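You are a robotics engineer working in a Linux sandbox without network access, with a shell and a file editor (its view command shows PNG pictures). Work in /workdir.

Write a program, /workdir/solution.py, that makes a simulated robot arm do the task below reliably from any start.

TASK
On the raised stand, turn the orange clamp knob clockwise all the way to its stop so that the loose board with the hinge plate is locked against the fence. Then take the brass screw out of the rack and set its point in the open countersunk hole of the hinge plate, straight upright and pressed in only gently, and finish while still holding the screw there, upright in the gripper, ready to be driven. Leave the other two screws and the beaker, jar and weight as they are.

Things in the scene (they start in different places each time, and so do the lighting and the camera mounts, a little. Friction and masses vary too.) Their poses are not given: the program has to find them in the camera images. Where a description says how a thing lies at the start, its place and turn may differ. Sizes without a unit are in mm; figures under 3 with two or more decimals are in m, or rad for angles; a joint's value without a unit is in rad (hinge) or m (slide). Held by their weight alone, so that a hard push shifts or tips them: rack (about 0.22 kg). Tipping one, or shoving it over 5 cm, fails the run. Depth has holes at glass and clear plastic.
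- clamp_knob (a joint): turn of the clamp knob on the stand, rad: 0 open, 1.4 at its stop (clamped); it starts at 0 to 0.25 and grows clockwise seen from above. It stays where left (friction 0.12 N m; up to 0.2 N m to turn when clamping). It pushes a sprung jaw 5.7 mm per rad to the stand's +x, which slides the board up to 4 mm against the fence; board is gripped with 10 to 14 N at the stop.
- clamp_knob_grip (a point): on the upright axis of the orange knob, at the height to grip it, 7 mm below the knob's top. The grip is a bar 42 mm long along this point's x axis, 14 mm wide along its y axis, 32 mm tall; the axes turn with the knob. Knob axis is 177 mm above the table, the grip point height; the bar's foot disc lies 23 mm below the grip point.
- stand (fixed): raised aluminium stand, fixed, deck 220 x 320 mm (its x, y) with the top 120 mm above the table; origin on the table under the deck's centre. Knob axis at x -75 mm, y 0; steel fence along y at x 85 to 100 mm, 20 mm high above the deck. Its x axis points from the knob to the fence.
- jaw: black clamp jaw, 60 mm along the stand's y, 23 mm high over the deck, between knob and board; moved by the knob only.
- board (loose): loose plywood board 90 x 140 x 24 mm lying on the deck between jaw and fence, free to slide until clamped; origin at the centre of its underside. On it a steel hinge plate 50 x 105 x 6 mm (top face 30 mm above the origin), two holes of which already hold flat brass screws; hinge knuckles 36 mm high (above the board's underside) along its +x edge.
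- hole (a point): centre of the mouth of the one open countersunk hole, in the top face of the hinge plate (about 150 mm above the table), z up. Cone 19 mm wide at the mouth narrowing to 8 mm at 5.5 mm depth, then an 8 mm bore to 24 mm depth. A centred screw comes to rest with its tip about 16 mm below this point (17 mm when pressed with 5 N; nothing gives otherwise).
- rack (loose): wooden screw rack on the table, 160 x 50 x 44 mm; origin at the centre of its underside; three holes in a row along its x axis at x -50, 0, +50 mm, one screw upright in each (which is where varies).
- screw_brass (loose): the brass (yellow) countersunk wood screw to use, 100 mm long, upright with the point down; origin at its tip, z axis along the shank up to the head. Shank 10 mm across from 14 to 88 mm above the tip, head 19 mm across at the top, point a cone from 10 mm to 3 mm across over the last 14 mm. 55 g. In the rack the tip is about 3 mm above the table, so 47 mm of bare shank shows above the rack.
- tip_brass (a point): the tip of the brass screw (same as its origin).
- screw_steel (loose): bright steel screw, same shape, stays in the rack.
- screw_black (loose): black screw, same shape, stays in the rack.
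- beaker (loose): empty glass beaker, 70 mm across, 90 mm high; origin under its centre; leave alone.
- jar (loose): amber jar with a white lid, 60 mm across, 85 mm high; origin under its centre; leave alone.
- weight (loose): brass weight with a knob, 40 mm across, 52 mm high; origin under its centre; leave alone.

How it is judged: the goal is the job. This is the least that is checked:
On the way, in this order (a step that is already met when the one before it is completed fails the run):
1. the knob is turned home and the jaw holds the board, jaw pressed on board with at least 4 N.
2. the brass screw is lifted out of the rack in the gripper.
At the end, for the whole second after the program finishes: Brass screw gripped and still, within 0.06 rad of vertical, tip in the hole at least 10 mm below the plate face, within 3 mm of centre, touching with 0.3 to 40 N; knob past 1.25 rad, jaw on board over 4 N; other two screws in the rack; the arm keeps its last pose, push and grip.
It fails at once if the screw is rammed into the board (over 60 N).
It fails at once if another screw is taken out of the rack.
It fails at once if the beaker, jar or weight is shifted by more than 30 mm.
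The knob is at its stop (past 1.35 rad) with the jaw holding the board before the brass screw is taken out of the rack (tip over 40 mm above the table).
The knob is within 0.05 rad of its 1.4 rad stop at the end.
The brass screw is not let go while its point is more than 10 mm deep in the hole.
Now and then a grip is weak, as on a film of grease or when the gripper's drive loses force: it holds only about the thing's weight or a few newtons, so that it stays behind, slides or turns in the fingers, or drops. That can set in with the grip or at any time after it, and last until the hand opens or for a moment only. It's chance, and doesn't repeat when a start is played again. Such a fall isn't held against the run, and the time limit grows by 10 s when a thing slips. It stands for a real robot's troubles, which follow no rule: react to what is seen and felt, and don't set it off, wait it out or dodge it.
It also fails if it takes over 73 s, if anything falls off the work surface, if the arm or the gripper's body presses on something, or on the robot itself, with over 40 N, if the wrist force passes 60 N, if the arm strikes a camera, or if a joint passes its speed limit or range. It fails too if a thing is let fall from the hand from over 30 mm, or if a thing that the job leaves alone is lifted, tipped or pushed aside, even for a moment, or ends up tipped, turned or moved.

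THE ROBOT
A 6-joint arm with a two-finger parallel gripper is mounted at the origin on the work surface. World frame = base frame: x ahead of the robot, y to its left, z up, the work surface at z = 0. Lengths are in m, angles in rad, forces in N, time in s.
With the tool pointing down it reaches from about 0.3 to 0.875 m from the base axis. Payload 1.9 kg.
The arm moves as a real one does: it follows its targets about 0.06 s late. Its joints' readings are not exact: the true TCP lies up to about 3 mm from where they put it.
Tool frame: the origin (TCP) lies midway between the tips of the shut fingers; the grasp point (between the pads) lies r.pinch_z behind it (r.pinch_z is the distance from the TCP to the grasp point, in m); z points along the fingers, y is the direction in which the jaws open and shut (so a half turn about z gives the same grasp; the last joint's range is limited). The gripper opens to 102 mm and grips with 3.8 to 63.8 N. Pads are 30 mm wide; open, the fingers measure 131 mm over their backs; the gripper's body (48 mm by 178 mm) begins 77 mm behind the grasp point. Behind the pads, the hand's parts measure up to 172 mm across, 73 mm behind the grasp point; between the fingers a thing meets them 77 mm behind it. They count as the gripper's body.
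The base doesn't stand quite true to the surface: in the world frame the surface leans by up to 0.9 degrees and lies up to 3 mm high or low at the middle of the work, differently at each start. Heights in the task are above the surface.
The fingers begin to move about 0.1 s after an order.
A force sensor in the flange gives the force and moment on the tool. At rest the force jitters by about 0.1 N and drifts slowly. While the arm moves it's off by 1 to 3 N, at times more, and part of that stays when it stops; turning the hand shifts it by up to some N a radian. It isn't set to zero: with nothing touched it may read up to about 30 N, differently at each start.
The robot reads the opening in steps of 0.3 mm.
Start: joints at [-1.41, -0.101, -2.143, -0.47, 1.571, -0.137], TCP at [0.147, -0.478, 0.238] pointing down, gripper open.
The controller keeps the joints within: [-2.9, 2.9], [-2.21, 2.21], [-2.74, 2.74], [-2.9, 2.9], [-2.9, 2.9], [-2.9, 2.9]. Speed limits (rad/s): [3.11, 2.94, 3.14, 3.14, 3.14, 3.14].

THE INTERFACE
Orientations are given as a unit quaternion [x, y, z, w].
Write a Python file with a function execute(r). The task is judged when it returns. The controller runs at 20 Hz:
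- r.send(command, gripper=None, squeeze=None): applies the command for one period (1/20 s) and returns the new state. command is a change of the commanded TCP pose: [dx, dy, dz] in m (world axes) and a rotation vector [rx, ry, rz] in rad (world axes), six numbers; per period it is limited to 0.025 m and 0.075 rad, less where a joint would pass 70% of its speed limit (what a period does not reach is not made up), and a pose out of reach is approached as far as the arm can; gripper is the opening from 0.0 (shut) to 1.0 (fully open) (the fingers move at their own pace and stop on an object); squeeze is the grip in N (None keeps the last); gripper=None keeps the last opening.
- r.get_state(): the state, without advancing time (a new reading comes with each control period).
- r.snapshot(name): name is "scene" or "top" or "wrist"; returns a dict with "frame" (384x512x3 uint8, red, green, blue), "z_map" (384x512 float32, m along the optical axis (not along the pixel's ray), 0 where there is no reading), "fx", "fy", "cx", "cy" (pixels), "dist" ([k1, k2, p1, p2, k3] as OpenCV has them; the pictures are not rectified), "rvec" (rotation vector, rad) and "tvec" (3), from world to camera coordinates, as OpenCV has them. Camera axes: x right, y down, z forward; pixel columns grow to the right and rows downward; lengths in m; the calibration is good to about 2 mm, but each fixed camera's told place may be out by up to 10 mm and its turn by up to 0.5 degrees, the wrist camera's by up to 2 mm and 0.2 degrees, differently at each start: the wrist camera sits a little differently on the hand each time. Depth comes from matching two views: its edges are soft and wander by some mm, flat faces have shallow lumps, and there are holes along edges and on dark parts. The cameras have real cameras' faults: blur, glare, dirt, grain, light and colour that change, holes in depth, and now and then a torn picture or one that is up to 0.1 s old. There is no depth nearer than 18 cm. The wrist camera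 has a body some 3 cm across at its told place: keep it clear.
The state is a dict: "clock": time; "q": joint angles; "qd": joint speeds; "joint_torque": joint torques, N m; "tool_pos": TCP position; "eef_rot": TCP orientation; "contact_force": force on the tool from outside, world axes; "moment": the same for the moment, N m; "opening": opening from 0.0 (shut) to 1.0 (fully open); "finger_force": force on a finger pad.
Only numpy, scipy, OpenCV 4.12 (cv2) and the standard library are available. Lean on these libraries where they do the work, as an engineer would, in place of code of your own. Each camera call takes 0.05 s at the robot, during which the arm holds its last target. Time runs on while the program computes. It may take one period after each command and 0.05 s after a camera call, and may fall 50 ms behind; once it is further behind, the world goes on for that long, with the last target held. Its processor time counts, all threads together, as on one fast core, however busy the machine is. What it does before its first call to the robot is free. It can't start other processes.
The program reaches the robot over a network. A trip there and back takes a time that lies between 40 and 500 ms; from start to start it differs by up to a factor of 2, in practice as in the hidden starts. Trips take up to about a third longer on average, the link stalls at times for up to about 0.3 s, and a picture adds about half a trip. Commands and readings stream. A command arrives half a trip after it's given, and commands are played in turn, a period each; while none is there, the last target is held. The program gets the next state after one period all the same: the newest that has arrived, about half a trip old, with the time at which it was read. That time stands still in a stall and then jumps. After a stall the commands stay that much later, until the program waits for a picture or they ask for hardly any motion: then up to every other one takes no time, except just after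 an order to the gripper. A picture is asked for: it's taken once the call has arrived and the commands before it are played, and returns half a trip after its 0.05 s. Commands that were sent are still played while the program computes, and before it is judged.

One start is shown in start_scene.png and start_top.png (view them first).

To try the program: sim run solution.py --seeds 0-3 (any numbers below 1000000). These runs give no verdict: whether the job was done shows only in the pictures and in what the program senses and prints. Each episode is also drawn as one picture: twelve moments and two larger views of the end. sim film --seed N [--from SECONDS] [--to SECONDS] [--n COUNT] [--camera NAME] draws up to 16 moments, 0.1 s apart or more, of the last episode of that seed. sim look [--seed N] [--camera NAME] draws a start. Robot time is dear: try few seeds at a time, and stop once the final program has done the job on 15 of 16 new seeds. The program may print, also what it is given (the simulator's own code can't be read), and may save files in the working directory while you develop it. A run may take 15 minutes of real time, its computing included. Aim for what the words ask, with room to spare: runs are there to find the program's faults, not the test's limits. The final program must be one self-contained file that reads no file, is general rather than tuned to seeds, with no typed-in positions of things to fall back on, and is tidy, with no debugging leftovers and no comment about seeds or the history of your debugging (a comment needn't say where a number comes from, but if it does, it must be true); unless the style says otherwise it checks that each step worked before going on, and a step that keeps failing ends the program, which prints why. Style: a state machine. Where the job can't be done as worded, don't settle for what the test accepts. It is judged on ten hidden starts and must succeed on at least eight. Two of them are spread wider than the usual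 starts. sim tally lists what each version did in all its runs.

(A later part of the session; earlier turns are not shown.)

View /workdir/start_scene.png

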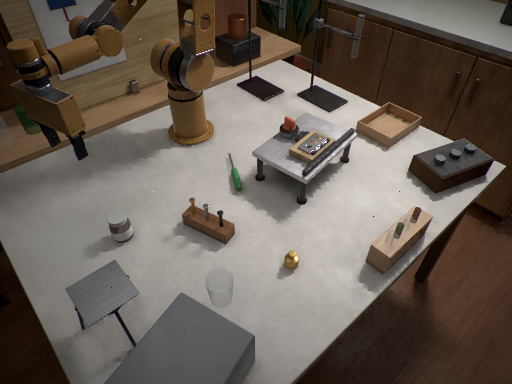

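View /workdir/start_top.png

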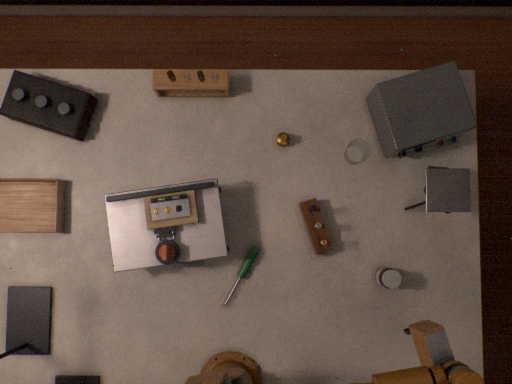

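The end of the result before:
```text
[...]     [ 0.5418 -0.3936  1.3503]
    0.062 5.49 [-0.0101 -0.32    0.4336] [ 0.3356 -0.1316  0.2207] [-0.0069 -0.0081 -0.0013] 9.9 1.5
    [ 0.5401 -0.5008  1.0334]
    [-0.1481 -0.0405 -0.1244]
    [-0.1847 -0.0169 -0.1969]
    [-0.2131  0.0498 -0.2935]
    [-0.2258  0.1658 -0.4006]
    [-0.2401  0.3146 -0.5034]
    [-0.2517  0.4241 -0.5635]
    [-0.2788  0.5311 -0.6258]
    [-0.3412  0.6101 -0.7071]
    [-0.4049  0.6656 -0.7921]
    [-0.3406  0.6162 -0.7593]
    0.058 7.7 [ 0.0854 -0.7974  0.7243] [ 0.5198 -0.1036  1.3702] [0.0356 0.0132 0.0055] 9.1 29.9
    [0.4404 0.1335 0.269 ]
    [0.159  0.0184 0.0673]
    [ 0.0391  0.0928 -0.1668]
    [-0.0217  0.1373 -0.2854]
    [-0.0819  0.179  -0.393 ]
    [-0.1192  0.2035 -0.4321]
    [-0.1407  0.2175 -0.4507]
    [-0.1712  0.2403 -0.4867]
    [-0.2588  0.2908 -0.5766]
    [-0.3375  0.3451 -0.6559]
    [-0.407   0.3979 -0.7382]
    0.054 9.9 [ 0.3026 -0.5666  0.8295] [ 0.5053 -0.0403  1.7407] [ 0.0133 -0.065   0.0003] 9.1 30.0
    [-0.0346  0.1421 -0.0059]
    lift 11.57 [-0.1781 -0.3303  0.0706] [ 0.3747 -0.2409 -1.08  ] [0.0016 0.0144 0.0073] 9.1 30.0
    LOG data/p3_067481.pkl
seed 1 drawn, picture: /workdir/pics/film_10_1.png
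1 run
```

```bash
cd /workdir; cat > solution.py <<'E'
"""Clamp the board with the orange knob, then set the brass screw in the hinge plate.

A state machine (class Job). The top camera finds the stand and the rack roughly, the
wrist camera measures each part from close by, and the force sensor ends the turn of
the knob and the setting of the screw. Units: m, rad, N, s.
"""
from collections import Counter
from dataclasses import dataclass

import cv2
import numpy as np
from scipy import ndimage, optimize
from scipy.spatial.transform import Rotation

cv2.setNumThreads(1)

PERIOD = 0.05
TIME_LIMIT = 73.0
FULL_OPENING = 0.102
UP = np.array([0.0, 0.0, 1.0])

# The parts. Heights are above the table.
DECK_SIZE, DECK_TOP = (0.220, 0.320), 0.120
KNOB_X, KNOB_TOP, KNOB_GRIP = -0.075, 0.184, 0.177
KNOB_DISC_TOP, KNOB_DISC_RADIUS = 0.154, 0.022
KNOB_WIDTH, KNOB_STOP = 0.014, 1.4
PLATE_SIZE, PLATE_TOP = (0.050, 0.105), 0.150
FLAT_SCREWS_Y, FLAT_SCREW_RADIUS = (0.036, 0.006), 0.009    # from the plate's centre
HOLE_Y, HOLE_RADIUS, SEAT_DEPTH = -0.025, 0.0095, 0.016
RACK_SIZE, RACK_TOP, RACK_HOLES_X = (0.160, 0.050), 0.044, (-0.05, 0.0, 0.05)
RACKED_TIP = 0.003
SCREW_LENGTH, POINT_LENGTH = 0.100, 0.014
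HEAD_RADIUS, SHANK_RADIUS = 0.0093, 0.005
HEAD_TOP = RACKED_TIP + SCREW_LENGTH

# How the job is done.
KNOB_SQUEEZE, SCREW_SQUEEZE = 20.0, 40.0
STOP_TORQUE = 0.40          # N m, twice what clamping takes
TIP_REACH = 0.053           # from the TCP to the tip, with the pads on the bare shank
TRAVEL_HEIGHT = 0.215       # the lowest moving point clears the knob
PRESS_FORCE, PRESS_BAND = 4.0, 1.5
REGRIP_TIME = 22.0          # from the hole to the rack and back into the hole
MAX_SETBACKS = 3            # per state


class NotSeen(Exception):
    """A picture does not show what was looked for."""


class GiveUp(Exception):
    """The job cannot be finished."""


# ---------------------------------------------------------------- geometry

def wrap(angle, period=2 * np.pi):
    return (angle + period / 2) % period - period / 2


def turn(yaw):
    return Rotation.from_rotvec(yaw * UP)


def pointing_down(yaw):
    return turn(yaw) * Rotation.from_rotvec([np.pi, 0.0, 0.0])


def swing(source, target):
    """Rotation vector of the shortest turn from one direction to another."""
    return Rotation.align_vectors([target], [source])[0].as_rotvec()


def bearing(point):
    return np.arctan2(point[1], point[0])


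def at_height(xy, z):
    xy = np.asarray(xy, float)[..., :2]
    return np.concatenate([xy, np.full_like(xy[..., :1], z)], axis=-1)


def inside(x, y, size, margin=0.0):
    return (abs(x) < size[0] / 2 + margin) & (abs(y) < size[1] / 2 + margin)


class Frame:
    """An origin and axes in the world."""

    def __init__(self, origin, rotation):
        self.origin, self.rotation = np.array(origin, float), rotation
        self.axes = rotation.as_matrix()
        self.normal, self.yaw = self.axes[:, 2], bearing(self.axes[:, 0])

    def to_world(self, points):
        return np.asarray(points) @ self.axes.T + self.origin

    def to_local(self, points):
        return (np.asarray(points) - self.origin) @ self.axes

    def moved(self, xy, yaw):
        return Frame(self.to_world(at_height(xy, 0.0)), self.rotation * turn(yaw))


@dataclass
class Hold:
    """The screw in the hand's frame: origin at the TCP, x the tool's, z up the fingers."""
    tip: np.ndarray
    axis: np.ndarray

    @classmethod
    def nominal(cls):
        return cls(-TIP_REACH * UP, UP)

    def has_slipped(self):
        return abs(self.tip[2] + TIP_REACH) > 0.005 or np.hypot(*self.axis[:2]) > 0.06


# ---------------------------------------------------------------- vision

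class Picture:
    """A snapshot. `mount_error` (camera axes) corrects the camera's told place."""

    def __init__(self, shot, mount_error=0.0):
        self.rgb, self.depth = np.float32(shot["frame"]), shot["z_map"]
        self.matrix = np.array([[shot["fx"], 0, shot["cx"]], [0, shot["fy"], shot["cy"]], [0, 0, 1]])
        self.dist = np.asarray(shot["dist"], float)
        rotation = Rotation.from_rotvec(np.ravel(shot["rvec"])).inv()
        self.camera = Frame(-rotation.apply(np.ravel(shot["tvec"]) + mount_error), rotation)

    def cloud(self, step=2):
        """World point of every `step`-th pixel, NaN where there is no depth."""
        v, u = np.mgrid[:self.depth.shape[0]:step, :self.depth.shape[1]:step]
        pixels = np.float32(np.dstack([u, v]))
        rays = cv2.undistortPoints(pixels.reshape(-1, 1, 2), self.matrix, self.dist)
        depth = np.where(self.depth[v, u] > 0, self.depth[v, u], np.nan)
        return self.camera.to_world(at_height(rays.reshape(pixels.shape), 1.0) * depth[..., None])

    def colours(self, points):
        """Colours seen at a 2-D array of world points."""
        local = self.camera.to_local(points)
        flat = local[..., :2] / local[..., 2:]
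        r2 = flat[..., :1] ** 2 + flat[..., 1:] ** 2
        k1, k2, _, _, k3 = self.dist
        flat *= 1 + r2 * (k1 + r2 * (k2 + r2 * k3))
        pixels = np.float32(flat * np.diag(self.matrix)[:2] + self.matrix[:2, 2])
        return cv2.remap(self.rgb, pixels, None, cv2.INTER_LINEAR, borderMode=cv2.BORDER_REPLICATE)


def warmth(rgb):
    """Near 0 for grey things; large for brass, wood and orange, in light or shade."""
    return (rgb[..., 0] - rgb[..., 2]) / (rgb[..., 0] + rgb[..., 2] + 20)


def level(frame, cloud, height, bands=(0.008, 0.004, 0.002)):
    """`frame`, lifted and tilted so that the large face near `height` lies just there."""
    points = frame.to_local(cloud[::2, ::2]).reshape(-1, 3) - height * UP
    points = points[abs(points[:, 2]) < 0.03]
    if len(points) < 300:
        raise NotSeen("no level face")
    design = at_height(points, 1.0)
    counts, edges = np.histogram(points[:, 2], 15, (-0.03, 0.03))
    plane = (edges[counts.argmax()] + 0.002) * UP
    for band in bands:
        near = abs(design @ plane - points[:, 2]) < band
        plane = np.linalg.lstsq(design[near], points[near, 2], rcond=None)[0]
    tilt = Rotation.from_rotvec([plane[1], -plane[0], 0.0])
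    return Frame(frame.to_world(plane[2] * UP), frame.rotation * tilt)


def rim_contrast(picture, frame, centres, radius, arc=np.pi):
    """How clear an edge lies on level circles about `centres`, within `arc` of +x."""
    angles = np.linspace(-arc, arc, 41)[:-1] + arc / 40
    spokes = np.c_[np.cos(angles), np.sin(angles), np.zeros(40)]
    inner, outer = (picture.colours(frame.to_world(centres[:, None] + spokes * (radius + side)))
                    for side in (-0.0005, 0.0005))
    jump = np.log((inner + 15) / (outer + 15))
    shade = jump.mean(axis=2, keepdims=True)
    edge = abs(shade[..., 0]) + 2 * np.linalg.norm(jump - shade, axis=2)
    return np.sqrt(edge).mean(axis=1)


def fit_circle(picture, frame, centre, radius, search, arc=np.pi):
    """Centre and contrast of the level circle within `search` (x, y) of `centre`."""
    for (span_x, span_y), step in ((search, 0.0005), ((0.0004, 0.0004), 0.0001)):
        offsets = np.mgrid[-span_x:span_x + 1e-9:step, -span_y:span_y + 1e-9:step]
        centres = centre + at_height(offsets.reshape(2, -1).T, 0.0)
        contrast = rim_contrast(picture, frame, centres, radius, arc)
        centre = centres[contrast.argmax()]
    return centre, contrast.max()


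def stand_shape(x, y):
    """Heights of the stand seen from above, and the region in which they count."""
    height = DECK_TOP * inside(x, y, DECK_SIZE)
    height[inside(x - 0.0925, y, (0.015, DECK_SIZE[1]))] = DECK_TOP + 0.020
    height[inside(x - 0.040, y, (0.090, 0.140))] = PLATE_TOP
    height[np.hypot(x - KNOB_X, y) < 0.03] = KNOB_DISC_TOP
    return height, inside(x, y, DECK_SIZE, 0.025)


def rack_shape(x, y):
    """Heights of the rack seen from above (screws cut short), and where they count."""
    height = RACK_TOP * inside(x, y, RACK_SIZE)
    for hole_x in RACK_HOLES_X:
        height[np.hypot(x - hole_x, y) < HEAD_RADIUS] = 0.07
    return height, inside(x, y, RACK_SIZE, 0.015)


def match_shape(table, cloud, shape, cell, yaws):
    """Frame on the table at which the seen heights best agree with `shape`."""
    corner, extent, half = np.array([0.05, -0.80]), np.array([1.0, 1.6]), 28
    points = table.to_local(cloud).reshape(-1, 3)
    points = points[points[:, 2] > -0.03]
    heights = np.full(np.rint(extent / cell).astype(int), -1, np.float32)
    index = np.rint((points[:, :2] - corner) / cell).astype(int)
    valid = ((index >= 0) & (index < heights.shape)).all(axis=1)
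    np.maximum.at(heights, tuple(index[valid].T), np.float32(points[valid, 2]))
    nearest = ndimage.distance_transform_edt(heights == -1, return_distances=False, return_indices=True)
    x, y = np.mgrid[-half:half + 1, -half:half + 1] * cell
    tallest = float(shape(x, y)[0].max())
    heights = np.clip(heights[tuple(nearest)], 0, tallest)
    matches = []
    for yaw in yaws:
        cos, sin = np.cos(yaw), np.sin(yaw)
        model, region = map(np.float32, shape(x * cos + y * sin, y * cos - x * sin))
        misfit = cv2.matchTemplate(heights, model, cv2.TM_SQDIFF, mask=region) / region.sum()
        matches.append((misfit.min(), np.unravel_index(misfit.argmin(), misfit.shape), yaw))
    misfit, index, yaw = min(matches)
    if np.sqrt(misfit) > 0.27 * tallest:
        raise NotSeen(f"nothing on the table fits {shape.__name__}")
    return table.moved(corner + (np.array(index) + half) * cell, yaw)


def see_layout(picture):
    """Rough frames of the stand and the rack, from a fixed camera."""
    cloud = picture.cloud(step=1)
    table = level(Frame([0.5, 0.0, 0.0], turn(0.0)), cloud, 0.0, bands=(0.02, 0.01, 0.006))
    stand = match_shape(table, cloud, stand_shape, 0.008, np.radians(np.arange(-180, 180, 5)))
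    rack = match_shape(table, cloud, rack_shape, 0.004, np.radians(np.arange(-90, 90, 6)))
    return stand, rack


def deck_yaw(stand, cloud):
    """How far the deck's outline is turned against the frame `stand`."""
    points = stand.to_local(cloud)
    beside_table = ndimage.binary_dilation(points[..., 2] < 0.06, iterations=2)
    outline = points[beside_table & (abs(points[..., 2] - DECK_TOP) < 0.005)]
    if len(outline) < 40:
        raise NotSeen("the deck's edges are hidden")

    def distances(pose):
        local = turn(-pose[2]).apply(outline - at_height(pose, 0.0))
        return (abs(local[:, :2]) - np.array(DECK_SIZE) / 2).max(axis=1) + pose[3]

    return optimize.least_squares(distances, np.zeros(4), loss="soft_l1", f_scale=0.001, max_nfev=20).x[2]


def see_knob(picture, stand):
    """The stand's frame, measured from close by, and the turn of the knob."""
    cloud = picture.cloud()
    stand = level(stand, cloud, DECK_TOP)
    points = stand.to_local(cloud)
    bar = points[(abs(points[..., 2] - KNOB_TOP) < 0.007) & (warmth(picture.rgb[::2, ::2]) > 0.12)
                 & (np.hypot(points[..., 0] - KNOB_X, points[..., 1]) < 0.06)]
    if len(bar) < 120:
        raise NotSeen("no orange bar on the stand")
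    middle = bar.mean(axis=0)
    length = np.linalg.svd((bar - middle)[:, :2], full_matrices=False)[2][0]
    axis, contrast = fit_circle(picture, stand, at_height(middle, KNOB_DISC_TOP),
                                KNOB_DISC_RADIUS, (0.005, 0.005))
    if contrast < 0.5:
        raise NotSeen("no disc under the knob's bar")
    yaw = deck_yaw(stand, cloud)
    angle = wrap(yaw - bearing(length) - KNOB_STOP / 2, np.pi) + KNOB_STOP / 2
    return stand.moved(axis - turn(yaw).apply([KNOB_X, 0.0, 0.0]), yaw), angle


def see_brass_screw(picture, rack):
    """Frame on the table under the brass screw, x along the rack."""
    cloud = picture.cloud()
    rack = level(rack, cloud, 0.0)
    points = rack.to_local(cloud)
    near = inside(points[..., 0], points[..., 1], RACK_SIZE, 0.02)
    blobs, count = ndimage.label(near & (abs(points[..., 2] - HEAD_TOP) < 0.007))
    tint = warmth(picture.rgb[::2, ::2])
    grey = np.median(tint[abs(points[..., 2]) < 0.003])
    heads = [(np.median(tint[blob]) - grey, points[blob].mean(axis=0))
             for blob in (blobs == n + 1 for n in range(count)) if blob.sum() > 40]
    heads.sort(key=lambda head: -head[0])
    tints = [head[0] for head in heads] + [0.0, 0.0]
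    if tints[0] < max(tints[1], 0.0) + 0.1:
        raise NotSeen("no brass screw in the rack")
    head, contrast = fit_circle(picture, rack, at_height(heads[0][1], HEAD_TOP), HEAD_RADIUS, (0.004, 0.004))
    if contrast < 0.35:
        raise NotSeen("the brass screw's head is unclear")
    return rack.moved(head, 0.0)


def see_hole(picture, stand):
    """Frame on the table under the open hole, with the stand's axes."""
    stand = level(stand, picture.cloud(), DECK_TOP)
    cell = 0.001
    x, y = np.mgrid[-30:26, -60:61] * cell
    pattern = 0.6 * ~inside(x, y, PLATE_SIZE)
    for screw_y in FLAT_SCREWS_Y:
        pattern[np.hypot(x, y - screw_y) < FLAT_SCREW_RADIUS] = 1.0
    grid = at_height(np.dstack(np.mgrid[-20:86, -150:151]) * cell, PLATE_TOP)
    match = cv2.matchTemplate(warmth(picture.colours(stand.to_world(grid))),
                              np.float32(pattern), cv2.TM_CCOEFF_NORMED)
    if match.max() < 0.5:
        raise NotSeen("no hinge plate on the stand")
    plate = grid[np.unravel_index(match.argmax(), match.shape)] - [x[0, 0], y[0, 0], 0.0]
    far, near = (fit_circle(picture, stand, plate + [0.0, screw_y, 0.0], FLAT_SCREW_RADIUS, (0.003, 0.003))[0]
                 for screw_y in FLAT_SCREWS_Y)
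    pitch = np.linalg.norm(far - near)
    in_line = near + (far - near) / pitch * (HOLE_Y - FLAT_SCREWS_Y[1])
    mouth, _ = fit_circle(picture, stand, in_line, HOLE_RADIUS, (0.002, 0.002))
    if abs(pitch - np.ptp(FLAT_SCREWS_Y)) > 0.0015 or np.linalg.norm(mouth - in_line) > 0.002:
        raise NotSeen("no open hole in line with the flat screws")
    return stand.moved((mouth + in_line) / 2, 0.0)


def see_held_screw(picture, hand):
    """How the screw sits in the fingers, from the outlines of its head and its point."""
    eye = hand.to_local(picture.camera.origin)
    nominal = (SCREW_LENGTH - TIP_REACH) * UP
    # Candidates lie along lines of sight: the head's size tells how far it has slid.
    x, y, slide = np.mgrid[-0.006:0.009:0.0005, -0.0015:0.0016:0.0005, -0.015:0.0121:0.0015].reshape(3, -1)
    heads = nominal + np.c_[x, y, 0 * x]
    heads += (eye - heads) * (slide / (eye[2] - nominal[2]))[:, None]
    contrast = rim_contrast(picture, hand, heads, HEAD_RADIUS, arc=1.9)
    head, head_contrast = fit_circle(picture, hand, heads[contrast.argmax()], HEAD_RADIUS, (0.0, 0.0), arc=1.9)
    shoulder = head - (SCREW_LENGTH - POINT_LENGTH) * UP
    shoulder, point_contrast = fit_circle(picture, hand, shoulder, SHANK_RADIUS, (0.008, 0.002), arc=1.2)
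    print("held", head * 1e3, shoulder * 1e3, head_contrast, point_contrast)
    axis = (head - shoulder) / np.linalg.norm(head - shoulder)
    return Hold(head - SCREW_LENGTH * axis, axis)
E
cat > t2.py <<'E'
from solution import *
import solution as S
import glob,os,pickle,time
np.set_printoptions(precision=4,suppress=True,linewidth=200)
fc=S.fit_circle
def f2(p,f,c,r,s,arc=np.pi):
    o=fc(p,f,c,r,s,arc)
    if arc>3: print('      circ',r,((o[0]-c)*1e3).round(1),round(float(o[1]),2))
    return o
S.fit_circle=f2
def hand(c): s=c['state']; return Frame(s['tool_pos'],Rotation.from_quat(s['eef_rot'])*pointing_down(0).inv())
for f in sorted(glob.glob('data/p1_*'),key=os.path.getmtime):
    log,p=pickle.load(open(f,'rb')); p=[Picture(c) for c in p]
    t=time.time(); st,rk=see_layout(p[0]); print(f,st.origin,st.yaw,rk.origin,rk.yaw,time.time()-t)
    t=time.time(); st,a=see_knob(p[2],st); print('  knob',st.origin,st.yaw,a,time.time()-t)
    for k in (2,3):
        t=time.time(); h=see_hole(p[k],st); print('  hole',st.to_local(h.origin),time.time()-t)
    t=time.time(); h=see_brass_screw(p[1],rk); print('  screw',rk.to_local(h.origin),time.time()-t)
for f,e,ks in (('p2_094009',(-.0025,-.0011),(10,11,13,14)),('p2_067481',(-.0024,.0007),(10,11,13,14)),('p3_067481',(-.0024,.0007),(2,3,4,5))):
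    log,p=pickle.load(open('data/'+f+'.pkl','rb'))
    for k in ks:
        H=hand(p[k]); m=Picture(p[k]).camera.axes.T@H.axes@np.r_[e,0]
        t=time.time(); see_held_screw(Picture(p[k],m),H)
    print(time.time()-t)
E
python3 t2.py
```

```text
Traceback (most recent call last):
  File "/workdir/t2.py", line 14, in <module>
    t=time.time(); st,rk=see_layout(p[0]); print(f,st.origin,st.yaw,rk.origin,rk.yaw,time.time()-t)
                         ~~~~~~~~~~^^^^^^
  File "/workdir/solution.py", line 239, in see_layout
    rack = match_shape(table, cloud, rack_shape, 0.004, np.radians(np.arange(-90, 90, 6)))
  File "/workdir/solution.py", line 230, in match_shape
    raise NotSeen(f"nothing on the table fits {shape.__name__}")
solution.NotSeen: nothing on the table fits rack_shape
```

```bash
cd /workdir; sed -i 's/level(Frame(\[0.5, 0.0, 0.0\], turn(0.0))/level(Frame(np.zeros(3), turn(0.0))/' solution.py; python3 t2.py
```

```text
data/p1_094009.pkl [0.554  0.08   0.0049] 0.08727624892332841 [ 0.45   -0.192   0.0023] -0.7330100003044135 0.6939303874969482
      circ 0.022 [-2.6  0.5  0. ] 0.76
  knob [0.5449 0.0716 0.0059] 0.03161646288044252 0.17607264871057082 0.05584287643432617
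      circ 0.009 [-0.2  0.   0. ] 0.63
      circ 0.009 [-0.3  0.3  0. ] 0.64
      circ 0.0095 [ 0.2 -1.4  0. ] 0.48
  hole [ 0.0377  0.0076 -0.    ] 0.038399457931518555
      circ 0.009 [-0.7  0.   0. ] 0.55
      circ 0.009 [-0.7 -0.1  0. ] 0.58
      circ 0.0095 [ 0.2 -0.5  0. ] 0.45
  hole [ 0.0374  0.0076 -0.0004] 0.03717923164367676
      circ 0.0093 [-0.6 -0.1  0. ] 0.57
  screw [-0.0031 -0.0071  0.001 ] 0.02766585350036621
data/p1_107101.pkl [0.618  0.064  0.0076] -0.26181623167623763 [ 0.434  -0.344   0.0014] -0.8377237131615999 0.7926287651062012
      circ 0.022 [-2.   0.1  0. ] 0.77
  knob [0.611  0.0613 0.0042] -0.270274240194983 0.019788650394165108 0.04511713981628418
      circ 0.009 [-0.5  0.4  0. ] 0.68
      circ 0.009 [-0.2  0.5  0. ] 0.71
      circ 0.0095 [-0.3 -0.7  0. ] 0.47
  hole [ 0.037  -0.0068 -0.    ] 0.03606224060058594
      circ 0.009 [ 0.  -0.2  0. ] 0.64
      circ 0.009 [ 0.  -0.2  0. ] 0.68
      circ 0.0095 [ 0.2 -0.8  0. ] 0.43
  hole [ 0.0371 -0.0066 -0.0003] 0.03552126884460449
      circ 0.0093 [-0.1  0.4  0. ] 0.51
  screw [-0.0087 -0.0093 -0.0017] 0.02584528923034668
data/p1_089940.pkl [0.634  0.072  0.0063] 0.17454828816081353 [ 0.494  -0.304   0.0048] -0.31417899098676355 0.7852413654327393
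      circ 0.022 [-1.7  0.2  0. ] 0.85
  knob [0.6353 0.0767 0.0047] 0.19314690420650676 0.021257131416383634 0.03969860076904297
      circ 0.009 [ 0.1 -0.1  0. ] 0.72
      circ 0.009 [0.2 0.1 0. ] 0.73
      circ 0.0095 [ 0.3 -0.3  0. ] 0.51
  hole [ 0.0355 -0.03   -0.    ] 0.03437376022338867
      circ 0.009 [0.4 0.3 0. ] 0.71
      circ 0.009 [0.5 0.4 0. ] 0.72
      circ 0.0095 [-0.3 -0.4  0. ] 0.49
  hole [ 0.0355 -0.0298 -0.0005] 0.035340309143066406
      circ 0.0093 [-0.3 -0.1  0. ] 0.62
  screw [ 0.0513  0.0079 -0.0037] 0.026992082595825195
data/p1_067481.pkl [ 0.514   0.264  -0.0004] 0.43640314296903016 [ 0.5059 -0.22   -0.004 ] -0.20940267350873162 0.7756495475769043
      circ 0.022 [-1.8  0.   0. ] 0.8
  knob [0.5195 0.249  0.002 ] 0.3907720935174579 0.11357903945177017 0.04323863983154297
      circ 0.009 [0.9 0.  0. ] 0.73
      circ 0.009 [0.5 0.1 0. ] 0.74
      circ 0.0095 [ 1.4 -0.1  0. ] 0.54
  hole [ 0.0368 -0.0309 -0.    ] 0.03535795211791992
      circ 0.009 [0.4 0.3 0. ] 0.75
      circ 0.009 [0.2 0.2 0. ] 0.74
      circ 0.0095 [ 0.2 -0.1  0. ] 0.47
  hole [ 0.0361 -0.0308 -0.0005] 0.03465580940246582
      circ 0.0093 [ 0.3 -0.3  0. ] 0.73
  screw [-0.0402 -0.0177  0.006 ] 0.02707195281982422
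data/p1_082804.pkl [ 0.562   0.048  -0.0092] -0.523637262460337 [ 0.494  -0.292  -0.0077] 0.2094435019619839 0.7820239067077637
      circ 0.022 [-1.6  0.3  0. ] 0.78
  knob [0.5672 0.0429 0.0043] -0.5619995916609992 0.03749727683103976 0.03936123847961426
      circ 0.009 [0.5 0.2 0. ] 0.74
      circ 0.009 [0.5 0.2 0. ] 0.76
      circ 0.0095 [ 0.3 -0.2  0. ] 0.52
  hole [ 0.0366 -0.0349 -0.    ] 0.035219430923461914
      circ 0.009 [0.  0.1 0. ] 0.73
      circ 0.009 [0.1 0.2 0. ] 0.75
      circ 0.0095 [ 0.1 -0.1  0. ] 0.5
  hole [ 0.0373 -0.0348 -0.0001] 0.03323698043823242
      circ 0.0093 [-0.2  0.1  0. ] 0.67
  screw [ 0.0088 -0.005   0.0137] 0.0251009464263916
data/p1_087529.pkl [ 0.554   0.224  -0.0064] 0.08727390384963216 [ 0.474  -0.284  -0.0132] -0.7329897956964784 0.7933392524719238
      circ 0.022 [-1.3  0.5  0. ] 0.84
  knob [0.5515 0.2236 0.0051] 0.025936454086077664 -0.008621631394966522 0.04326224327087402
      circ 0.009 [ 1.  -0.3  0. ] 0.72
      circ 0.009 [ 1.1 -0.1  0. ] 0.74
      circ 0.0095 [-1.1 -0.8  0. ] 0.49
  hole [ 0.0357 -0.0345 -0.    ] 0.035123348236083984
      circ 0.009 [ 0.2 -0.1  0. ] 0.74
      circ 0.009 [0.3 0.  0. ] 0.74
      circ 0.0095 [-0.6 -0.4  0. ] 0.49
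  hole [ 0.0361 -0.0342 -0.0003] 0.03524518013000488
      circ 0.0093 [-0.1  0.   0. ] 0.63
  screw [0.0529 0.0021 0.0122] 0.023189067840576172
held [-2.0055  0.2977 36.5   ] [ -2.8055   0.0977 -49.5   ] 0.62372124 0.60631657
held [ 2.0888 -1.7876 48.5   ] [  4.1888  -3.8876 -37.5   ] 0.61347055 0.6262104
held [ 5.8801 -2.1422 54.5   ] [  2.4801  -0.1422 -31.5   ] 0.65904075 0.7118167
held [ 5.8808 -2.0386 54.5   ] [  2.3808  -0.1386 -31.5   ] 0.6419221 0.70086324
0.05228137969970703
held [-0.9095  0.371  35.    ] [ -1.7095  -0.629  -51.    ] 0.8317481 0.53991026
held [-0.7095  0.3713 35.    ] [ -2.2095  -0.7287 -51.    ] 0.8343874 0.80296135
held [ 0.4677 -0.2967 38.    ] [ -1.7323  -0.8967 -48.    ] 0.7766938 0.79107016
held [ 2.2659 -0.6541 42.5   ] [  0.5659  -1.0541 -43.5   ] 0.7836565 0.858455
0.04872274398803711
held [-0.574   0.5079 41.    ] [ -8.074    1.5079 -45.    ] 0.8142239 0.6018141
held [-2.6483  0.8638 38.    ] [-10.6483   2.3638 -48.    ] 0.81337154 0.6253403
held [-4.3249  1.1667 39.5   ] [-11.1249   2.4667 -46.5   ] 0.80417234 0.50135696
held [-3.7197  1.0337 41.    ] [ -3.4197   1.0337 -45.    ] 0.7911836 0.53631985
0.05285310745239258
```

```bash
cd /workdir; python3 - <<'E'
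s=open('solution.py').read()
s=s[:s.index('def see_held_screw')]
a=s.index('@dataclass'); b=s.index('# ---------------------------------------------------------------- vision')
s=s[:a]+'''@dataclass
class Hold:
    """The screw in the hand's frame (origin at the TCP, the tool's x, z up the fingers)."""
    x: float = 0.0          # where the pads closed on the shank
    y: float = 0.0
    slide: float = 0.0      # since then: upwards through the pads
    pivot: float = 0.0      # since then: about the pads' normal

    @property
    def axis(self):
        return np.array([np.sin(self.pivot), 0.0, np.cos(self.pivot)])

    def point(self, above_tip):
        along = above_tip - TIP_REACH - PAD_CENTRE + self.slide
        return np.array([self.x, self.y, PAD_CENTRE]) + along * self.axis

    def has_slipped(self):
        return abs(self.slide) > 0.004 or abs(self.pivot) > 0.04


'''+s[b:]
s=s.replace("FULL_OPENING = 0.102\n","FULL_OPENING = 0.102\nPAD_CENTRE = 0.0115         # behind the TCP\n")
s=s.replace("from dataclasses import dataclass","from dataclasses import dataclass, replace")
s=s.replace("-0.025, 0.0095, 0.016","-0.0254, 0.0095, 0.016")
s=s.replace("rack_shape, 0.004, np.radians(np.arange(-90, 90, 6))","rack_shape, 0.005, np.radians(np.arange(-90, 90, 6))")
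a=s.index('    in_line = '); 
s=s[:a]+'''    hole = near + (far - near) / pitch * (HOLE_Y - FLAT_SCREWS_Y[1])
    bore, face = np.median(picture.colours(stand.to_world(
        [hole + radius * spokes(np.pi) for radius in (0.0015, HOLE_RADIUS + 0.004)])), axis=(1, 2))
    print("hole", match.max(), pitch, bore / face, hole)  # DEV
    if abs(pitch - np.ptp(FLAT_SCREWS_Y)) > 0.0015 or bore > 0.85 * face:
        raise NotSeen("no open hole in line with the flat screws")
    return stand.moved(hole, 0.0)


def see_grip(picture, hand):
    """Where the fingers have closed on the screw that still stands in the rack."""
    head, contrast = fit_circle(picture, hand, Hold().point(SCREW_LENGTH), HEAD_RADIUS, (0.004, 0.002), HEAD_ARC)
    print("grip", head * 1e3, contrast)  # DEV
    return Hold(*head[:2])


def see_hold(picture, hand, grip):
    """How the screw has slid and turned since `grip`, from the outlines of head and point."""
    holds = [replace(grip, slide=slide, pivot=pivot)
             for slide in np.arange(-0.014, 0.012, 0.0005) for pivot in np.arange(-0.2, 0.201, 0.008)]
    head, point = (rim_contrast(picture, hand, np.array([hold.point(above_tip) for hold in holds]), radius, arc)
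                   for above_tip, radius, arc in ((SCREW_LENGTH, HEAD_RADIUS, HEAD_ARC),
                                                  (POINT_LENGTH, SHANK_RADIUS, POINT_ARC)))
    best = np.argmax(head + point)
    print("hold", holds[best], head[best], point[best])  # DEV
    return holds[best]


# ---------------------------------------------------------------- motion

class Arm:
    """Keeps the commanded pose: a position, and a hand that points down with a yaw and a lean."""

    def __init__(self, robot):
        self.robot, self.state = robot, robot.get_state()
        self.fresh = True       # False while the link stalls
        hand = self.hand
        self.pos, self.yaw = hand.origin, hand.yaw
        self.lean = (hand.rotation * turn(-self.yaw)).as_rotvec()

    @property
    def hand(self):
        """The hand's frame as the joints read it."""
        tool = Rotation.from_quat(self.state["eef_rot"])
        return Frame(self.state["tool_pos"], tool * pointing_down(0.0).inv())

    @property
    def gap(self):
        return self.state["opening"] * FULL_OPENING

    @property
    def wrench(self):
        return np.r_[self.state["contact_force"], self.state["moment"]]

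    def step(self, shift=0.0, spin=0.0, tilt=0.0, **grip):
        """Changes position, yaw and lean during one period."""
        before = Rotation.from_rotvec(self.lean) * turn(self.yaw)
        shift = shift + np.zeros(3)
        self.pos, self.yaw, self.lean = self.pos + shift, self.yaw + spin, self.lean + tilt
        change = Rotation.from_rotvec(self.lean) * turn(self.yaw) * before.inv()
        state = self.robot.send(np.r_[shift, change.as_rotvec()], **grip)
        self.fresh, self.state = state["clock"] > self.state["clock"], state

    def rest(self, seconds):
        """Holds still for that many seconds' worth of new readings; returns their mean wrench."""
        readings = []
        while len(readings) < round(seconds / PERIOD):
            self.step()
            if self.fresh:
                readings.append(self.wrench)
        return np.mean(readings, axis=0)

    def move(self, pos, yaw=None, lean=None, speed=0.3, until=None):
        """Moves smoothly, on an arc about the base. Returns False if `until()` ended it early."""
        spin = 0.0 if yaw is None else yaw - self.yaw
        tilt = np.zeros(3) if lean is None else lean - self.lean
        start, end = (np.array([np.hypot(p[0], p[1]), bearing(p), p[2]]) for p in (self.pos, pos))
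        distance = np.linalg.norm(pos - self.pos)
        seconds = max(distance / speed, np.sqrt(distance / 0.15), (abs(spin) + np.linalg.norm(tilt)) / 0.75, 0.2)
        t = np.linspace(0, 1, int(np.ceil(seconds / PERIOD)) + 1)
        progress = t ** 3 * (10 - 15 * t + 6 * t ** 2)
        for done, share in zip(progress[1:], np.diff(progress)):
            radius, angle, z = start + done * (end - start)
            self.step([radius * np.cos(angle), radius * np.sin(angle), z] - self.pos, share * spin, share * tilt)
            if until:
                if not self.fresh:
                    self.rest(PERIOD)
                if until():
                    return False
        return True

    def settle(self):
        """Waits until the arm has arrived and stands still."""
        calm = 0
        for _ in range(40):
            self.rest(PERIOD)
            arrived = np.linalg.norm(self.state["tool_pos"] - self.pos) < 0.008
            calm = calm + 1 if arrived and abs(self.state["qd"]).max() < 0.01 else 0
            if calm == 3:
                return
        if not arrived:
            raise GiveUp("the arm cannot reach its target")

    def trim(self, pos):
        """Takes out what joint friction has left of the way to `pos`."""
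        self.settle()
        error = pos - self.state["tool_pos"]
        print("trim", error * 1e3)  # DEV
        if np.linalg.norm(error) > 0.0005:
            self.move(self.pos + 0.7 * error)
            self.settle()
            print("  ->", (pos - self.state["tool_pos"]) * 1e3)  # DEV

    def set_gap(self, gap):
        self.step(gripper=gap / FULL_OPENING)

    def release(self, gap):
        self.set_gap(gap)
        for _ in range(40):
            self.rest(PERIOD)
            if self.gap > gap - 0.004:
                return
        raise GiveUp("the fingers do not open")

    def grip(self, squeeze):
        self.step(gripper=0.0, squeeze=squeeze)
        self.rest(0.4)
        for _ in range(10):
            gap = self.gap
            self.rest(0.15)
            if gap - self.gap < 0.0004:
                return

    def holds_firmly(self, width, squeeze):
        return abs(self.gap - width) < 0.002 and self.state["finger_force"] > 0.6 * squeeze


def yield_to(force, dead_band, gain):
    """One period's shift that relieves `force`."""
    size = np.linalg.norm(force)
    return force / size * min(gain * (size - dead_band), 0.0003) if size > dead_band else np.zeros(3)


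def reachable_yaw(yaw, place):
    """`yaw` or the same grasp half a turn on, whichever keeps the last joint well in range."""
    yaw = bearing(place) + wrap(yaw - bearing(place))
    excess = yaw - bearing(place)
    return yaw if abs(excess) < 1.9 else yaw - np.sign(excess) * np.pi


# ---------------------------------------------------------------- the job

class Job:
    """The state machine. Each state is a method that checks its work and returns the next."""

    def __init__(self, robot):
        self.robot, self.arm = robot, Arm(robot)
        self.setbacks = Counter()
        self.state = self.survey
        self.mount_error = np.zeros(3)                  # of the wrist camera, in its own axes
        self.stand = self.rack = None
        self.socket = self.hole = None                  # frames under the racked screw and the hole
        self.knob_angle = self.open_yaw = None          # open_yaw: the hand's yaw at knob angle 0
        self.rack_yaw = self.hole_yaw = None
        self.hold = None
        self.unloaded = None                            # the wrench with nothing touched

    def run(self):
        try:
            while self.state:
                print(f"{self.arm.state['clock']:5.1f} s  {self.state.__name__}")
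                if self.time_left() < 0:
                    raise GiveUp("out of time")
                self.state = self.state()
        except (GiveUp, NotSeen) as reason:
            print(f"Stopped in {self.state.__name__}: {reason}.")

    # Helpers

    def time_left(self):
        return TIME_LIMIT - self.arm.state["clock"]

    def setback(self, reason, next_state):
        """Goes on with `next_state`, unless the present state keeps failing."""
        print(f"         {reason}")
        self.setbacks[self.state.__name__] += 1
        if self.setbacks[self.state.__name__] > MAX_SETBACKS:
            raise GiveUp(f"it keeps failing ({reason})")
        return next_state

    def look(self, see, *known, camera="wrist"):
        """Applies `see` to a picture taken at rest; tries new pictures if one is spoilt."""
        self.arm.settle()
        for tries_left in (2, 1, 0):
            picture = Picture(self.robot.snapshot(camera), self.mount_error * (camera == "wrist"))
            try:
                return see(picture, *known)
            except NotSeen:
                if not tries_left:
                    raise

    def sidestep(self):
        """Shift of the viewpoint for a state that is being tried again, against glare and dirt."""
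        tries = self.setbacks[self.state.__name__]
        return np.array([0.0, 0.015 * tries * (-1) ** tries, 0.005 * tries])

    def pushed(self, limit):
        """A test for a guarded move: has the force changed by `limit` from what it is now?"""
        before = self.arm.wrench[:3]
        return lambda: np.linalg.norm(self.arm.wrench[:3] - before) > limit

    def above_knob(self, height):
        return self.stand.to_world([KNOB_X, 0.0, height])

    def view_knob(self, yaw):
        self.arm.move(self.above_knob(0.228) + turn(yaw).apply([-0.04, 0.005, 0.0] + self.sidestep()), yaw)
        return self.look(see_knob, self.stand)

    def screw_pose(self, place, tip_height, yaw):
        """Position, yaw and lean of the hand that hold the screw upright over `place`."""
        lean = swing(turn(yaw).apply(self.hold.axis), place.normal)
        tip = (Rotation.from_rotvec(lean) * turn(yaw)).apply(self.hold.point(0.0))
        return place.to_world(tip_height * UP) - tip, yaw, lean

    def tip_depth(self):
        return PLATE_TOP - self.hole.to_local(self.arm.hand.to_world(self.hold.point(0.0)))[2]

    def screw_is_secure(self):
        """Measures the screw in the hand; False if the grip is weak or the screw has slipped."""
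        self.arm.settle()
        if self.arm.gap < SHANK_RADIUS:
            return False
        self.hold = self.look(see_hold, self.arm.hand, self.hold)
        return self.arm.holds_firmly(2 * SHANK_RADIUS, SCREW_SQUEEZE) and not self.hold.has_slipped()

    def rise(self, height):
        """Straight up, until the TCP is at least `height` above the table."""
        below = height - self.stand.to_local(self.arm.pos)[2]
        if below > 0.002:
            self.arm.move(self.arm.pos + below * self.stand.normal)

    # States

    def survey(self):
        self.stand, self.rack = self.look(see_layout, camera="top")
        halfway = reachable_yaw(self.stand.yaw - KNOB_STOP / 2, self.above_knob(0.0))
        self.open_yaw = halfway + KNOB_STOP / 2
        self.rack_yaw = reachable_yaw(self.rack.yaw, self.rack.origin)
        return self.find_knob

    def find_knob(self):
        """Looks from both ends of the turn: the knob's seeming shift is the camera's mount error."""
        stands, hands = [], []
        for yaw in (self.open_yaw - KNOB_STOP, self.open_yaw):
            try:
                self.stand, self.knob_angle = self.view_knob(yaw)
            except NotSeen as reason:
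                return self.setback(reason, self.find_knob)
            stands.append(self.above_knob(KNOB_DISC_TOP))
            hands.append(self.arm.hand.axes)
        error = at_height(np.linalg.solve((hands[1] - hands[0])[:2, :2], (stands[0] - stands[1])[:2]), 0.0)
        print("mount", error * 1e3, self.knob_angle, self.stand.yaw)  # DEV
        if np.linalg.norm(error) > 0.006:
            return self.setback("the two views of the knob disagree", self.find_knob)
        shift = hands[1] @ error
        self.mount_error = shift @ Picture(self.robot.snapshot("wrist")).camera.axes
        self.stand = Frame(self.stand.origin + shift, self.stand.rotation)
        self.open_yaw += wrap(self.stand.yaw - self.open_yaw, np.pi)
        return self.grip_knob

    def grip_knob(self):
        arm = self.arm
        arm.set_gap(0.040)
        arm.move(self.above_knob(KNOB_TOP + 0.015), self.open_yaw - self.knob_angle, swing(UP, self.stand.normal))
        target = self.above_knob(KNOB_GRIP - PAD_CENTRE)
        if not arm.move(target, speed=0.05, until=self.pushed(10.0)):
            self.rise(TRAVEL_HEIGHT)
            return self.setback("the fingers met something beside the knob", self.find_knob_again)
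        arm.trim(target)
        self.unloaded = arm.rest(0.1)
        arm.grip(KNOB_SQUEEZE)
        if not arm.holds_firmly(KNOB_WIDTH, KNOB_SQUEEZE):
            arm.release(0.040)
            return self.setback("no firm grip on the knob", self.find_knob_again)
        return self.turn_knob

    def turn_knob(self):
        """Turns until the stop is felt, giving way to side forces, then checks by eye."""
        arm, rate, stop_angle = self.arm, 0.0, None
        while stop_angle is None and self.open_yaw - arm.yaw < KNOB_STOP + 0.15:
            load = arm.wrench - self.unloaded
            if not arm.holds_firmly(KNOB_WIDTH, KNOB_SQUEEZE) or np.linalg.norm(load[:3]) > 35.0:
                break
            if load[3:] @ self.stand.normal > STOP_TORQUE:
                stop_angle = wrap(self.open_yaw - arm.hand.yaw)
                break
            remaining = KNOB_STOP - (self.open_yaw - arm.yaw)
            rate = min(rate + 0.005, np.clip(0.15 * remaining, 0.007, 0.035))
            arm.step(yield_to(load[:3], 2.0, 1.2e-5), spin=-rate)
            if not arm.fresh:
                arm.rest(PERIOD)
        print("turn", stop_angle, load, arm.gap, arm.state["finger_force"])  # DEV
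        arm.release(0.060)
        self.rise(KNOB_TOP + 0.015)
        _, seen_angle = self.view_knob(arm.yaw)
        print("seen", seen_angle)  # DEV
        if stop_angle is None or stop_angle < KNOB_STOP - 0.05 or seen_angle < KNOB_STOP - 0.07:
            return self.setback(f"the knob is not surely home ({seen_angle:.2f} rad)", self.find_knob_again)
        print(f"         stop felt at {stop_angle:.2f} rad, knob seen at {seen_angle:.2f} rad")
        return self.find_screw

    def find_knob_again(self):
        self.rise(KNOB_TOP + 0.015)
        self.stand, self.knob_angle = self.view_knob(self.arm.yaw)
        self.open_yaw += wrap(self.stand.yaw - self.open_yaw, np.pi)
        return self.grip_knob

    def find_screw(self):
        arm = self.arm
        offset = turn(self.rack_yaw).apply([-0.045, 0.005, 0.0] + self.sidestep())
        self.rise(TRAVEL_HEIGHT)
        arm.set_gap(FULL_OPENING)
        arm.move(self.rack.to_world(0.228 * UP) + offset, self.rack_yaw)
        arm.move(self.rack.to_world(0.170 * UP) + offset)
        try:
            self.socket = self.look(see_brass_screw, self.rack)
        except NotSeen as reason:
            return self.setback(reason, self.find_screw)
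        self.hold = Hold()
        arm.set_gap(0.034)
        arm.move(*self.screw_pose(self.socket, HEAD_TOP + 0.015 - TIP_REACH, self.rack_yaw))
        return self.grip_screw

    def grip_screw(self):
        arm = self.arm
        self.hold = Hold()
        pose = self.screw_pose(self.socket, RACKED_TIP, self.rack_yaw)
        if not arm.move(*pose, speed=0.06, until=self.pushed(8.0)):
            return self.setback("the fingers met something beside the screw", self.find_screw)
        arm.trim(pose[0])
        arm.grip(SCREW_SQUEEZE)
        print("gap", arm.gap, arm.state["finger_force"])  # DEV
        if not arm.holds_firmly(2 * SHANK_RADIUS, SCREW_SQUEEZE):
            on_shank = abs(arm.gap - 2 * SHANK_RADIUS) < 0.002
            arm.release(0.034)
            return self.setback("no firm grip on the screw", self.grip_screw if on_shank else self.find_screw)
        self.hold = self.look(see_grip, arm.hand)
        return self.lift_screw

    def lift_screw(self):
        self.arm.move(self.arm.pos + (RACK_TOP + 0.010) * self.socket.normal, speed=0.06)
        if not self.arm.holds_firmly(2 * SHANK_RADIUS, SCREW_SQUEEZE):
            return self.setback("the grip gave way", self.put_back)
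        self.rise(TRAVEL_HEIGHT + TIP_REACH)
        return self.find_hole

    def find_hole(self):
        view = self.stand.to_world([0.0, 0.0, TRAVEL_HEIGHT + TIP_REACH] + self.sidestep())
        self.hole_yaw = reachable_yaw(self.stand.yaw, view)
        self.arm.move(view, self.hole_yaw, speed=0.22)
        try:
            self.hole = self.look(see_hole, self.stand)
        except NotSeen as reason:
            return self.setback(reason, self.find_hole)
        return self.aim_screw

    def aim_screw(self):
        """Checks the screw in the hand against the grey plate, then brings it over the hole."""
        arm = self.arm
        arm.move(*self.screw_pose(self.hole, PLATE_TOP + 0.040, self.hole_yaw))
        if not self.screw_is_secure():
            return self.setback("the screw has slipped or the grip is weak", self.put_back)
        self.look(see_hole, self.stand)  # DEV
        pose = self.screw_pose(self.hole, PLATE_TOP + 0.004, self.hole_yaw)
        arm.move(*pose, speed=0.04)
        arm.trim(pose[0])
        return self.set_screw

    def set_screw(self):
        """Feeds the point in, letting the cone centre it, until it bears gently."""
        arm = self.arm
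        self.unloaded = arm.rest(0.2)
        steady, deadline = 0, arm.state["clock"] + 9.0
        while steady < 10 and arm.state["clock"] < deadline:
            load = arm.wrench - self.unloaded
            depth = self.tip_depth()
            if depth > SEAT_DEPTH + 0.006 or not arm.holds_firmly(2 * SHANK_RADIUS, SCREW_SQUEEZE):
                return self.setback("the screw gives way in the fingers", self.put_back)
            # The moment shows side forces on the point far more finely than the force does.
            side = np.array([-load[4], load[3], 0.0]) / TIP_LEVER
            lack = PRESS_FORCE - load[2]
            if abs(lack) < PRESS_BAND:
                steady, feed = steady + 1, 0.0
            elif depth < SEAT_DEPTH - 0.007 and lack > 0:
                steady, feed = 0, 0.0005
            else:
                steady, feed = 0, np.clip(4e-5 * lack, -0.0003, 0.00015)
            arm.step(yield_to(side, 0.3, 4e-5) - feed * self.hole.normal)
            if not arm.fresh:
                arm.rest(PERIOD)
        return self.check_screw

    def check_screw(self):
        depth = self.tip_depth()
        secure = self.screw_is_secure()
        load = self.arm.rest(0.2) - self.unloaded
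        force = load[2]
        print("final", load, self.hole.to_local(self.arm.hand.to_world(self.hold.point(0.0))) * 1e3)  # DEV
        tilt = np.linalg.norm(swing(self.arm.hand.axes @ self.hold.axis, self.hole.normal))
        result = f"point {depth * 1000:.1f} mm deep, {tilt:.3f} rad from upright, pressed with {force:.1f} N"
        print(f"Done: {result}.", secure)
        return None


def execute(r):
    Job(r).run()
'''
s=s.replace('''def rim_contrast(picture, frame, centres, radius, arc=np.pi):
    """How clear an edge lies on level circles about `centres`, within `arc` of +x."""
    angles = np.linspace(-arc, arc, 41)[:-1] + arc / 40
    spokes = np.c_[np.cos(angles), np.sin(angles), np.zeros(40)]
''','''def spokes(arc):
    """Level unit vectors, evenly spread within `arc` of +x."""
    angles = np.linspace(-arc, arc, 81)[1::2]
    return at_height(np.c_[np.cos(angles), np.sin(angles)], 0.0)


def rim_contrast(picture, frame, centres, radius, arc):
    """How clear an edge lies on level circles about `centres`, within `arc` of +x."""
''').replace("+ spokes * (radius","+ spokes(arc) * (radius")
s=s.replace("TRAVEL_HEIGHT = ","TIP_LEVER = 0.24            # from the force sensor to the tip\nHEAD_ARC, POINT_ARC = 1.7, 1.2    # half angles of the held screw's outlines that the camera sees\nTRAVEL_HEIGHT = ")
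open('solution.py','w').write(s)
E
cat > dev.sh <<'E'
#!/bin/bash
# dev.sh TAG SEEDS [extra.py]
(cat solution.py; echo "TAG='$1'"; [ -n "$3" ] && cat $3; cat logger.py) > dev.py; sim run dev.py --seeds $2
E
chmod +x dev.sh; ./dev.sh a 0-3
```

```text
seed 0: ran (6.04 s, 0.2 s of it while the program computed)
  peaks (forces smoothed over 0.04 s; joint_speed as a share of its limit): {'wrist_N': 0.96, 'joint_speed': 0.34}
  printed:
      0.0 s  survey
      0.1 s  find_knob
    Stopped in find_knob: the arm cannot reach its target.
    LOG data/a_094009.pkl
seed 1: ran (6.55 s, 0.19 s of it while the program computed)
  peaks (forces smoothed over 0.04 s; joint_speed as a share of its limit): {'wrist_N': 1.19, 'joint_speed': 0.33}
  printed:
      0.0 s  survey
      0.1 s  find_knob
    Stopped in find_knob: the arm cannot reach its target.
    LOG data/a_067481.pkl
seed 2: ran (6.25 s, 0.21 s of it while the program computed)
  peaks (forces smoothed over 0.04 s; joint_speed as a share of its limit): {'wrist_N': 0.89, 'joint_speed': 0.4}
  printed:
      0.0 s  survey
      0.1 s  find_knob
    Stopped in find_knob: the arm cannot reach its target.
    LOG data/a_107101.pkl
seed 3: ran (6.26 s, 0.33 s of it while the program computed)
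  peaks (forces smoothed over 0.04 s; joint_speed as a share of its limit): {'wrist_N': 0.93, 'joint_speed': 0.32}
  printed:
      0.0 s  survey
      0.1 s  find_knob
    Stopped in find_knob: the arm cannot reach its target.
    LOG data/a_089940.pkl
seed 0 drawn, picture: /workdir/pics/film_14_0.png
seed 1 drawn, picture: /workdir/pics/film_14_1.png
seed 2 drawn, picture: /workdir/pics/film_14_2.png
seed 3 drawn, picture: /workdir/pics/film_14_3.png
4 run
```

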